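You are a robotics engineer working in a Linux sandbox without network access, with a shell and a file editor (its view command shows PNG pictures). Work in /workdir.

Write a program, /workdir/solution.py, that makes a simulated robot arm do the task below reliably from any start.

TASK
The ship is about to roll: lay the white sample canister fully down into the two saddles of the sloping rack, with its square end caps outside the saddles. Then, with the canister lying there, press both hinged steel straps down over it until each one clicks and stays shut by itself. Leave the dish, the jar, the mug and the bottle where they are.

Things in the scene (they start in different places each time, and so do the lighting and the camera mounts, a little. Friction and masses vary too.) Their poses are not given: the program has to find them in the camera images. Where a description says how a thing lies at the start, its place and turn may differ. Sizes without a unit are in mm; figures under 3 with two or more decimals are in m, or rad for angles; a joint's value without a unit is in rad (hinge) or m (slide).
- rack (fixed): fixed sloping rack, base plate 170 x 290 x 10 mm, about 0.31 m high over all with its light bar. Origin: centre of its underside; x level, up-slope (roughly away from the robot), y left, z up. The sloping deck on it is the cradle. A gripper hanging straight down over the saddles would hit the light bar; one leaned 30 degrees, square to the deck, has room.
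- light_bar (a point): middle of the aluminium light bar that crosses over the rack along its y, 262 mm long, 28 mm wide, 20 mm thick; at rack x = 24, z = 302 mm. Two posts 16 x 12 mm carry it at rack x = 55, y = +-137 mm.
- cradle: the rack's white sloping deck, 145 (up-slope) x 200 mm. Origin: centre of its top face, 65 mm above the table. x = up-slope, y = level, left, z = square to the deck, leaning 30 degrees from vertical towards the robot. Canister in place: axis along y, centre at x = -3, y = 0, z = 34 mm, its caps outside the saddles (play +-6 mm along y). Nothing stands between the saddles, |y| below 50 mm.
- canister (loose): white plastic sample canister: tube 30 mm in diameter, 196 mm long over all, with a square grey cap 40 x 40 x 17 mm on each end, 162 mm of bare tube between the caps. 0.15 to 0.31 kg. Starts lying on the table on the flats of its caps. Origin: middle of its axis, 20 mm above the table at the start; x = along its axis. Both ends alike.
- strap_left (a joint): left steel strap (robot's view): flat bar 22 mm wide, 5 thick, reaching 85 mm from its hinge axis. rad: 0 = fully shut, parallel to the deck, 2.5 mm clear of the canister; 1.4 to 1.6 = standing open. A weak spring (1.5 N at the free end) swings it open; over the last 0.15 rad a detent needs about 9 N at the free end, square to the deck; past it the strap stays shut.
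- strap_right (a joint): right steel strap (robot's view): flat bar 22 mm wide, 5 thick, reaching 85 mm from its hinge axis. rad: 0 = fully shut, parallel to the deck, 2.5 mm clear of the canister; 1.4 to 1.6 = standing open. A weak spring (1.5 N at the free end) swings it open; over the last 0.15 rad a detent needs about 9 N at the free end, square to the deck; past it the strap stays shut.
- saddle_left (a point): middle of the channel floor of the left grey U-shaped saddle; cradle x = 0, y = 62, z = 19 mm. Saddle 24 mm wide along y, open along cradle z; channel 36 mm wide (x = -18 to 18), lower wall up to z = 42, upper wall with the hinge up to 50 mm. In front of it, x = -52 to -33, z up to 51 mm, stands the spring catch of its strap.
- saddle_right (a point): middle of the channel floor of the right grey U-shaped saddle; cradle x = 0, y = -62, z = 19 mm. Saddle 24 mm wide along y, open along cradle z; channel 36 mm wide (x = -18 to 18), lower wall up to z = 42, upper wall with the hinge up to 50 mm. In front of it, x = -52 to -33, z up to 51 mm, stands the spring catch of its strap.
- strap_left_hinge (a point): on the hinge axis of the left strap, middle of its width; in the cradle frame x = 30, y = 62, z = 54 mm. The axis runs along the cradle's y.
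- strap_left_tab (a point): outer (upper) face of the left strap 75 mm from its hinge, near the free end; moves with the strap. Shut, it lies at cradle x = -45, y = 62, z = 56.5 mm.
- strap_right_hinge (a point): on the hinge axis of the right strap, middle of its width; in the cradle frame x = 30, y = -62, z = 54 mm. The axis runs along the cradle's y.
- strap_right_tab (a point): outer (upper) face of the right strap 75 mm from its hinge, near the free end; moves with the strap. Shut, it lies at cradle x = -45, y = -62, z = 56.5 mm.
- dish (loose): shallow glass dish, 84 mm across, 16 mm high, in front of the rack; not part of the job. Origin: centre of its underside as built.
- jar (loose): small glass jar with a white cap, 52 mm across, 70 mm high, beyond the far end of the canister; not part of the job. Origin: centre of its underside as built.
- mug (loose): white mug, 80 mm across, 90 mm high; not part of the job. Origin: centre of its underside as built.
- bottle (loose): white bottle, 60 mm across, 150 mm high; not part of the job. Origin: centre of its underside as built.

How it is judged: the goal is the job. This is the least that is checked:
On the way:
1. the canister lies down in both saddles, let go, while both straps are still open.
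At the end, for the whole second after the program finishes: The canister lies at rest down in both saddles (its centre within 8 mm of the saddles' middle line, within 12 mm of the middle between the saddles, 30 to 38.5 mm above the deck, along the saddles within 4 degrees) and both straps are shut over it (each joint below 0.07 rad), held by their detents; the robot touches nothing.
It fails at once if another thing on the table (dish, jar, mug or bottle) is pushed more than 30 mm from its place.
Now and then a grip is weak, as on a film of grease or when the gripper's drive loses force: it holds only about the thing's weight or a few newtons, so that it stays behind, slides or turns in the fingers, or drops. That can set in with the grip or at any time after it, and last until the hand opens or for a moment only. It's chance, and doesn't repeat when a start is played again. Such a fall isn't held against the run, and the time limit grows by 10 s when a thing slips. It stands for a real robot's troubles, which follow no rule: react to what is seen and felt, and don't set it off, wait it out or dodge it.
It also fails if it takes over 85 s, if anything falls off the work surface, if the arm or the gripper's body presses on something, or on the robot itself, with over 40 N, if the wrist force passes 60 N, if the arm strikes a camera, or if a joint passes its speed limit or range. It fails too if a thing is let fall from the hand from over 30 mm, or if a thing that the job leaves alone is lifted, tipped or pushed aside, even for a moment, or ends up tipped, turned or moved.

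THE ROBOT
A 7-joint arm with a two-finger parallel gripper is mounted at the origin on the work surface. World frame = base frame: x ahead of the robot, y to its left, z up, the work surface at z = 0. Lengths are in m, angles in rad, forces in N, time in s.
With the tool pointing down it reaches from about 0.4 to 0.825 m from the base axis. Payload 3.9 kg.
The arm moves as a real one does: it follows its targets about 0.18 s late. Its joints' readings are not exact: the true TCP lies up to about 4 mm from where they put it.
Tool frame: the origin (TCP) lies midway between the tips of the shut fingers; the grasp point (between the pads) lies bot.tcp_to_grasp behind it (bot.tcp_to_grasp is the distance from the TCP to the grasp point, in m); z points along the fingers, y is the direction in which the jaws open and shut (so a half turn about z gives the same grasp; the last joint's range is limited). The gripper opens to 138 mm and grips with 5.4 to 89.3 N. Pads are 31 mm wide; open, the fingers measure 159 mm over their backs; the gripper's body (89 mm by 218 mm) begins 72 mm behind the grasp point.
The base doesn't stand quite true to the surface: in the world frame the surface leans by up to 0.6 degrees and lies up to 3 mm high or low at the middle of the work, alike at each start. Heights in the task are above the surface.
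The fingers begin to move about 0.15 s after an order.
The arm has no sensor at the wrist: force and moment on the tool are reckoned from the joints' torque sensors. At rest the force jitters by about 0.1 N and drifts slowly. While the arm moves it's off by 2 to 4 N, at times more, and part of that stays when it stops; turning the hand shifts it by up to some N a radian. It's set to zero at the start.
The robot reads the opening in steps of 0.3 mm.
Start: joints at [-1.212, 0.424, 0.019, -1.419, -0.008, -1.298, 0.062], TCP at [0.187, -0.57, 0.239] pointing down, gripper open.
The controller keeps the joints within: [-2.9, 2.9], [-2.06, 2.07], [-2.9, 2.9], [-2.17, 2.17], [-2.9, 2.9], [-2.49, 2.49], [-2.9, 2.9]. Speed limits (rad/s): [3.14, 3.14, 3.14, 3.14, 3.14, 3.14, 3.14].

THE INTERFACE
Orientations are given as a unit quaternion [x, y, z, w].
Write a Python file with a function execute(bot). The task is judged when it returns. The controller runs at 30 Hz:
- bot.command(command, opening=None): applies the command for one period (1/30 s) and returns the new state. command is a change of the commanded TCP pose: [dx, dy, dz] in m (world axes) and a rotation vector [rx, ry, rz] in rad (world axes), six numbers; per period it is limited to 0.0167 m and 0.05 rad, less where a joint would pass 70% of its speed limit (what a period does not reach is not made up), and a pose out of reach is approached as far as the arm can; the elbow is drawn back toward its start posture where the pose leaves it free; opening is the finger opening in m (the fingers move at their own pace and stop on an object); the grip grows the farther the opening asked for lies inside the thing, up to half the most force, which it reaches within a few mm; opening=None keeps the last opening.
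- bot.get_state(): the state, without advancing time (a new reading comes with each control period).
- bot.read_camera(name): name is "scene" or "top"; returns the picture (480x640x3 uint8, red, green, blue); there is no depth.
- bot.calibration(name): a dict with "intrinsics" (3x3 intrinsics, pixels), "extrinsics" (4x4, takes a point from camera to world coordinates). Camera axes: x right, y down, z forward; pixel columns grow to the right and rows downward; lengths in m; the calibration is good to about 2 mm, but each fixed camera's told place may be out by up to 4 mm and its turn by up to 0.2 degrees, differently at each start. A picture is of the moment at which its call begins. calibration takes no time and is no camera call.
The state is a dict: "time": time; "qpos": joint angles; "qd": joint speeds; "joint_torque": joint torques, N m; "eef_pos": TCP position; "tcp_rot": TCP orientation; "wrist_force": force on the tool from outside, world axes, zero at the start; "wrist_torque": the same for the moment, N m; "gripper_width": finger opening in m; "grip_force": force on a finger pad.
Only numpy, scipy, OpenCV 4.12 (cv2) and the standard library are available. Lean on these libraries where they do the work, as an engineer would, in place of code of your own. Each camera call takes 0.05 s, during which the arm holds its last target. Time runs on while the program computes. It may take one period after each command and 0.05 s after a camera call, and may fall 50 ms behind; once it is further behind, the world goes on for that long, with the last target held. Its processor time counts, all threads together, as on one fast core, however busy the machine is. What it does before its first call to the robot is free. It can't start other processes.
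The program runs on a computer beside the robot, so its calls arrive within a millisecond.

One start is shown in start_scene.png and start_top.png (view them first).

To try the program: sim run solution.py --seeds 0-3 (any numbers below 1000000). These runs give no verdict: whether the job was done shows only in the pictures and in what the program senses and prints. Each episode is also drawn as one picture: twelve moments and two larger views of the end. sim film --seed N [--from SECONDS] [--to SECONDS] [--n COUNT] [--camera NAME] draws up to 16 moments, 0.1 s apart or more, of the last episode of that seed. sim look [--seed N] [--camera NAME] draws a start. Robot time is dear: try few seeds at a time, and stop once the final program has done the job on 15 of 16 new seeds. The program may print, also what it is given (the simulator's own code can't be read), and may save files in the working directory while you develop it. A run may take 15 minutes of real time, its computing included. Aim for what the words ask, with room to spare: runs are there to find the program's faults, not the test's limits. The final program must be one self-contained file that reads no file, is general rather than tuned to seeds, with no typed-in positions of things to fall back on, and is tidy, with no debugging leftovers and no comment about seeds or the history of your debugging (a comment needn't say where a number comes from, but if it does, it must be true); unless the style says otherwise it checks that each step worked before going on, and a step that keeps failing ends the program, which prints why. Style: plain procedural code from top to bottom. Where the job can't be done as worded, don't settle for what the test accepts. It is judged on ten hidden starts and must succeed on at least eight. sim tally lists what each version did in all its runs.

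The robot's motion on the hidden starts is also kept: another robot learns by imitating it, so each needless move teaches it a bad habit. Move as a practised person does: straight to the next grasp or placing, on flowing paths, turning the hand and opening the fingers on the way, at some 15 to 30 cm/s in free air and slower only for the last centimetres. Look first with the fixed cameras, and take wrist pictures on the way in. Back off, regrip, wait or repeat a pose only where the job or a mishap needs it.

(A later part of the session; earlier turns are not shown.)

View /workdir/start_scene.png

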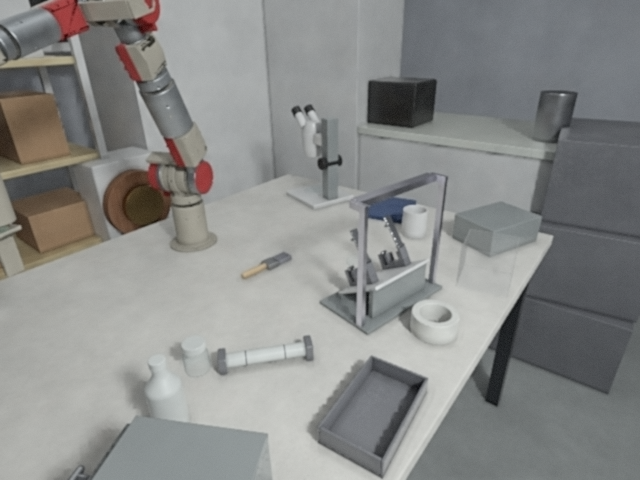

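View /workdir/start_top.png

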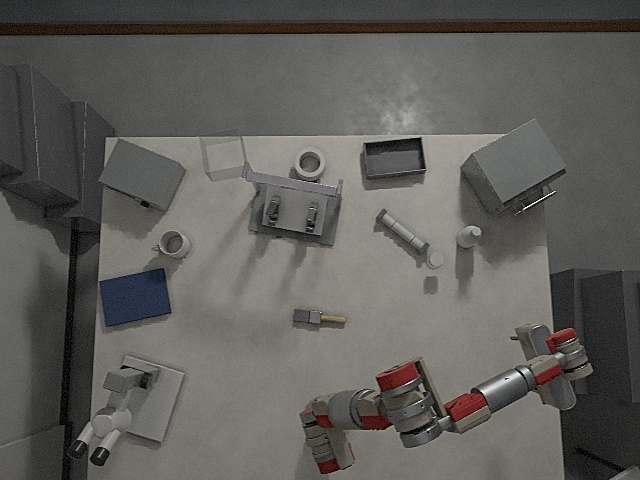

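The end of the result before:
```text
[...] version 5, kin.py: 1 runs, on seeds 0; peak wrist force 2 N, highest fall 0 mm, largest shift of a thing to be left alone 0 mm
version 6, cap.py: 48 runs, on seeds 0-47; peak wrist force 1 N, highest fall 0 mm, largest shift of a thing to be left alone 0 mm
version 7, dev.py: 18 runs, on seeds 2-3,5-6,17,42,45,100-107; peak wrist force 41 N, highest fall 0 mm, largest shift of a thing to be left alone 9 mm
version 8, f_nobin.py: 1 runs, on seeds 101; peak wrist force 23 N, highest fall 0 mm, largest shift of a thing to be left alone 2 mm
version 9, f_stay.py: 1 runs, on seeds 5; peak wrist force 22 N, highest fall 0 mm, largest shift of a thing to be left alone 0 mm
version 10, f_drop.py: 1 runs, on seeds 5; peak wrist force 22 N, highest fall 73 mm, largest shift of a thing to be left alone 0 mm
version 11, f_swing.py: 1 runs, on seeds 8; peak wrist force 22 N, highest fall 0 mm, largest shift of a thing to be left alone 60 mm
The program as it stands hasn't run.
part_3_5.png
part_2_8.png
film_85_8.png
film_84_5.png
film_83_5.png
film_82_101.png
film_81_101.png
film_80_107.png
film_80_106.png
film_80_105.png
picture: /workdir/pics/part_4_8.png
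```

```bash
cd /workdir && sed -n '880,1100p' solution.py; wc -l solution.py
```

View /workdir/pics/part_4_8.png

View /workdir/pics/film_85_8.png

```text
def grasp(arm, scene, hand):
    """Goes to the grasp and closes on the tube; True if it is held."""
    path = [arm["target"], hand]
    gap = (hand - arm["target"])[:3] @ hand_frames(hand)[0, :3, :3]
    astride = np.all(np.abs(gap) < (0.08, 0.008, 0.12)) and np.linalg.norm((hand - arm["target"])[3:]) < 0.1
    if not astride:
        path = clear_path(scene, leaving(arm, scene), way_out(hand)[::-1], GRASP_OPENING)
    if not move(arm, timed(path, SPEED), GRASP_OPENING):
        note_bump(arm, scene)
        return False
    come_to_rest(arm)
    if np.linalg.norm((hand - arm["target"])[:3]) > 0.001:
        move(arm, timed([arm["target"], hand], SPEED))
        come_to_rest(arm)
    set_fingers(arm, SQUEEZE)
    if has_tube(arm) and arm["state"]["grip_force"] < 20:
        report(arm, "the grip is weak: gripping again")
        set_fingers(arm, 0.042)
        set_fingers(arm, SQUEEZE)
    if not has_tube(arm):
        report(arm, "the fingers did not close on the tube")
    return has_tube(arm)


def set_down(arm, scene, grip, head, sure=True):
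    """Lays the held canister on the table where it is easy to grasp; returns where it should be lying.

    If it is not sure how the canister hangs in the fingers, the hand feels its way down from higher up."""
    hand = plan_set_down(scene, grip, arm["target"])
    doubt = 0.012 if sure else 0.07
    tail = [moved(hand, (height + doubt) * UP) for height in (0.09, 0.045, 0)]
    if move(arm, timed(clear_path(scene, head, tail, 0.03, grip), SPEED), loaded=True):
        lower(arm, -UP, doubt + 0.006, doubt - 0.008)
    elif has_tube(arm):
        raise GiveUp("the canister can't be put down")
    return hand_frames(hand)[0] @ grip


def measure_grip(arm, scene, grip):
    """The canister's pose in the tool frame, as the cameras see it; None if they can't make it out."""
    views, others = look(arm, scene)
    tool = hand_frames(measured(arm))[0]
    views = against_rack(views, scene)
    found, fit = fit_canister(views, [tool @ grip], others, (0.014, 0.01, 0.01), (0.02, 0.008, 0.006))
    if fit < 0.42:      # it may have slid along the pads or swung about the jaws
        pads = pose((0, 0, -scene["grasp_depth"]))
        guesses = [tool @ pads @ pose(rotvec=(0, swing, 0)) @ pose((slide, 0, 0)) @ np.linalg.inv(pads) @ grip
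                   for slide in (0, 0.028, -0.028) for swing in np.arange(-7, 8) * 0.13]
        shifted = fit_canister(views, guesses, others, (0.014, 0.008, 0.012), (0.1, 0.1, 0.01))
        if shifted[1] > fit + 0.06:
            found, fit = shifted
    shift = 1000 * (np.linalg.inv(tool @ grip) @ found)[:3, 3]
    report(arm, f"the held canister is seen {np.linalg.norm(shift):.0f} mm from where expected (fit {fit:.2f})")
    return np.linalg.inv(tool) @ found if fit > RACK_FIT else None


def insert(arm, scene, grip, way):
    """From above the saddles, lays the canister into them, or back on the table if it no longer fits.

    Returns where it should be lying now."""
    normal = (scene["rack"] @ CRADLE)[:3, 2]
    for _ in range(3):
        come_to_rest(arm)
        seen = measure_grip(arm, scene, grip)
        grip = grip if seen is None else seen
        above, seated = way_in(scene, grip, way)[2:]
        if seen is None or abs(grip[2, 0]) > 0.25 or room_in_rack(scene, grip, way) < -0.006:
            report(arm, "the canister has shifted in the fingers: laying it down to grasp it anew")
            break
        start = moved(above, -0.008 * normal)
        if move(arm, timed([arm["target"], moved(above, 0.005 * normal), above, start], 0.06, last_speed=0.035), loaded=True, guard=12):
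            depth = (start - seated)[:3] @ normal
            if lower(arm, -normal, depth + 0.003, depth - 0.005) > depth - 0.004:
                return hand_frames(measured(arm))[0] @ grip
        if not has_tube(arm):
            return hand_frames(seated)[0] @ grip
        report(arm, "the canister did not go down into the saddles: lifting it again")
        scene["lean"] = min(scene["lean"] + 0.05, 0.7)      # more room between the hand and the straps
        move(arm, timed([arm["target"], above, way_in(scene, grip, way)[1]], 0.1), guard=40)
    here = arm["target"]
    out = moved(here, 0.03 * normal - 0.04 * scene["rack"][:3, 0])
    return set_down(arm, scene, grip, [here, out], sure=seen is not None)


def is_seated(scene, canister):
    local = np.linalg.inv(scene["rack"] @ CRADLE) @ canister
    return np.all(np.abs(local[:3, 3] - SEAT) < (0.008, 0.011, 0.0065)) and abs(local[1, 0]) > 0.997


def locate(arm, scene, expected):
    """The canister's pose once the hand has let go of it, by choice or not."""
    set_fingers(arm, 0.048)
    in_rack = expected[2, 3] > scene["rack"][2, 3] + 0.06
    for attempt in range(4):
        views, others = look(arm, scene)
        found, fit = fit_canister(against_rack(views, scene) if in_rack else views, [expected], others,
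                                  (0.008, 0.006, 0.004), (0.1, 0.006, 0.01 if in_rack else 0.04))
        if fit > (RACK_FIT if in_rack else LEAST_FIT):
            return found
        hold(arm, 10)       # it may still be tumbling
        views, others = look(arm, scene)
        found, fit = find_canister(views, scene["rack"], others)
        if fit > (SURE_FIT if attempt == 0 else LEAST_FIT):
            return found
        if attempt > 0:
            found, fit = find_canister(against_rack(views, scene), scene["rack"], others, on_rack=True)
            if fit > LEAST_FIT:
                return found
        # The arm may be hiding it: swing it to the side.
        side = bearing(expected[:, 3]) + 0.7 * (-1) ** attempt * (-1 if expected[1, 3] > -0.1 else 1)
        aside = np.r_[0.38 * np.cos(side), 0.38 * np.sin(side), 0.27, 0, 0, arm["target"][5] - bearing(arm["target"]) + side]
        move(arm, timed(clear_path(scene, leaving(arm, scene), [aside], 0.048), SPEED, last_speed=0.1))
        hold(arm, LAG)
    raise GiveUp("the canister was lost and can't be seen any more")


def place_canister(arm, scene, canister):
    for _ in range(6):
        hand, grip, way, room = plan_grasp(scene, canister, arm["target"], scene["placeable"])
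        off_centre = plan_grasp(scene, canister, arm["target"], OFF_CENTRE) if room < 0.016 else None
        cramped = off_centre is not None and off_centre[3] > room + 0.008
        if cramped:
            report(arm, "no room for a central grasp: moving the canister out first")
            hand, grip, way, room = off_centre
        if room < 0.002:
            raise GiveUp("the hand can't get at the canister")
        head = way_up(scene, hand, grip)
        carry = None if cramped else clear_path(scene, head, way_in(scene, grip, way)[:2], 0.03, grip)
        if grasp(arm, scene, hand):
            # The jaws centre the tube; along it and in depth, the hand holds it where it really stopped.
            grip[[0, 2], 3] = (np.linalg.inv(hand_frames(measured(arm))[0]) @ canister)[[0, 2], 3]
            if cramped:
                canister = set_down(arm, scene, grip, [arm["target"]] + head[1:])
            elif move(arm, timed([arm["target"]] + carry[1:-2] + way_in(scene, grip, way)[:2], SPEED), loaded=True):
                canister = insert(arm, scene, grip, way)
            elif has_tube(arm):
                seen = measure_grip(arm, scene, grip)
                head = [arm["target"], moved(arm["target"], 0.05 * UP - 0.03 * scene["rack"][:3, 0])]
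                canister = set_down(arm, scene, grip if seen is None else seen, head, sure=seen is not None)
        canister = locate(arm, scene, canister)
        if is_seated(scene, canister):
            report(arm, "the canister lies in the saddles")
            return
    raise GiveUp("the canister could not be laid into the saddles")


def at_straps(scene, x, z, lean, turn=0.0):
    """The hand pose with the TCP at x, z (mm) in the cradle frame, and the jaws along the hinges at turn 0."""
    facing = pose(rotvec=(0, -np.radians(lean), 0)) @ pose(rotvec=turn * UP) @ np.diag([1, -1, -1, 1])
    return hand_pose(scene["rack"] @ pose(apply(CRADLE, (x / 1000, 0, z / 1000))) @ facing)


def press_straps(arm, scene):
    """Reaches over the open straps and sweeps both down, a fingertip on each, until they click.

    Backs off, and returns the greatest force of the press."""
    cradle = scene["rack"] @ CRADLE
    normal, start = cradle[:3, 2], arm["target"]

    def in_cradle(hand):
        return apply(np.linalg.inv(cradle), hand[:3])

    if np.all(np.abs(in_cradle(start)) < (0.03, 0.03, 0.09)):      # between the saddles: turn while rising
        turn = wrap(start[5] - at_straps(scene, 0, 0, 30)[5])
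        lead = [start, moved(start, 0.03 * normal), moved(start, 0.06 * normal),
                at_straps(scene, -14, 115, np.degrees(scene["lean"]) - 2, 0.8 * turn),
                at_straps(scene, -8, 170, 21, 0.2 * turn)]
    else:
        lead = clear_path(scene, leaving(arm, scene), [at_straps(scene, -30, 175, 24)], 0.117)
    stroke = [at_straps(scene, *point) for point in (
        (60, 174, 22), (66, 122, 22), (55, 118, 21), (25, 117, 20), (-25, 112, 17), (-50, 96, 15), (-52, 84, 15))]

    def opening():      # the fingers spread once they are above the straps
        return 0.117 if in_cradle(measured(arm))[2] > 0.14 else None

    peak = 0
    if move(arm, timed(lead + stroke, 0.25), opening, guard=18):
        rest = force(arm)
        while in_cradle(arm["target"])[2] > 0.044:
            step(arm, moved(arm["target"], -0.024 * PERIOD * normal))
            pressure = (force(arm) - rest) @ normal
            peak = max(peak, pressure)
            if pressure > 30 or (peak > 10 and pressure < 3):
                break
        report(arm, f"pressed the straps with up to {peak:.0f} N")
    here = arm["target"]
    move(arm, timed([here, moved(here, 0.05 * normal), at_straps(scene, -25, 165, 10)], 0.25, 0.06, 0.08), guard=50)
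    hold(arm, 3)
    return peak


def shut_straps(arm, scene):
    """Presses until two detents have been felt and the scene camera sees neither strap standing."""
    for _ in range(3):
        peak = press_straps(arm, scene)
        view = look(arm, scene)[0][0]
        standing = False
        for side, (at_first, angle) in scene["open_straps"].items():
            up, down = (strap_evidence(view, scene["rack"], side, a) for a in (angle, 0.01))
            standing |= up > 0.6 * at_first and up > down - 0.15
        if peak > 15 and not standing:
            report(arm, "both straps are shut")
            return
        report(arm, "a strap has not clicked shut")
    raise GiveUp("the straps do not stay shut")


def execute(bot):
    arm = {"bot": bot, "state": bot.get_state(), "target": START}
    try:
        scene, canister = survey(bot)
        place_canister(arm, scene, canister)
        shut_straps(arm, scene)
    except GiveUp as reason:
        report(arm, f"giving up: {reason}")
1094 solution.py
```

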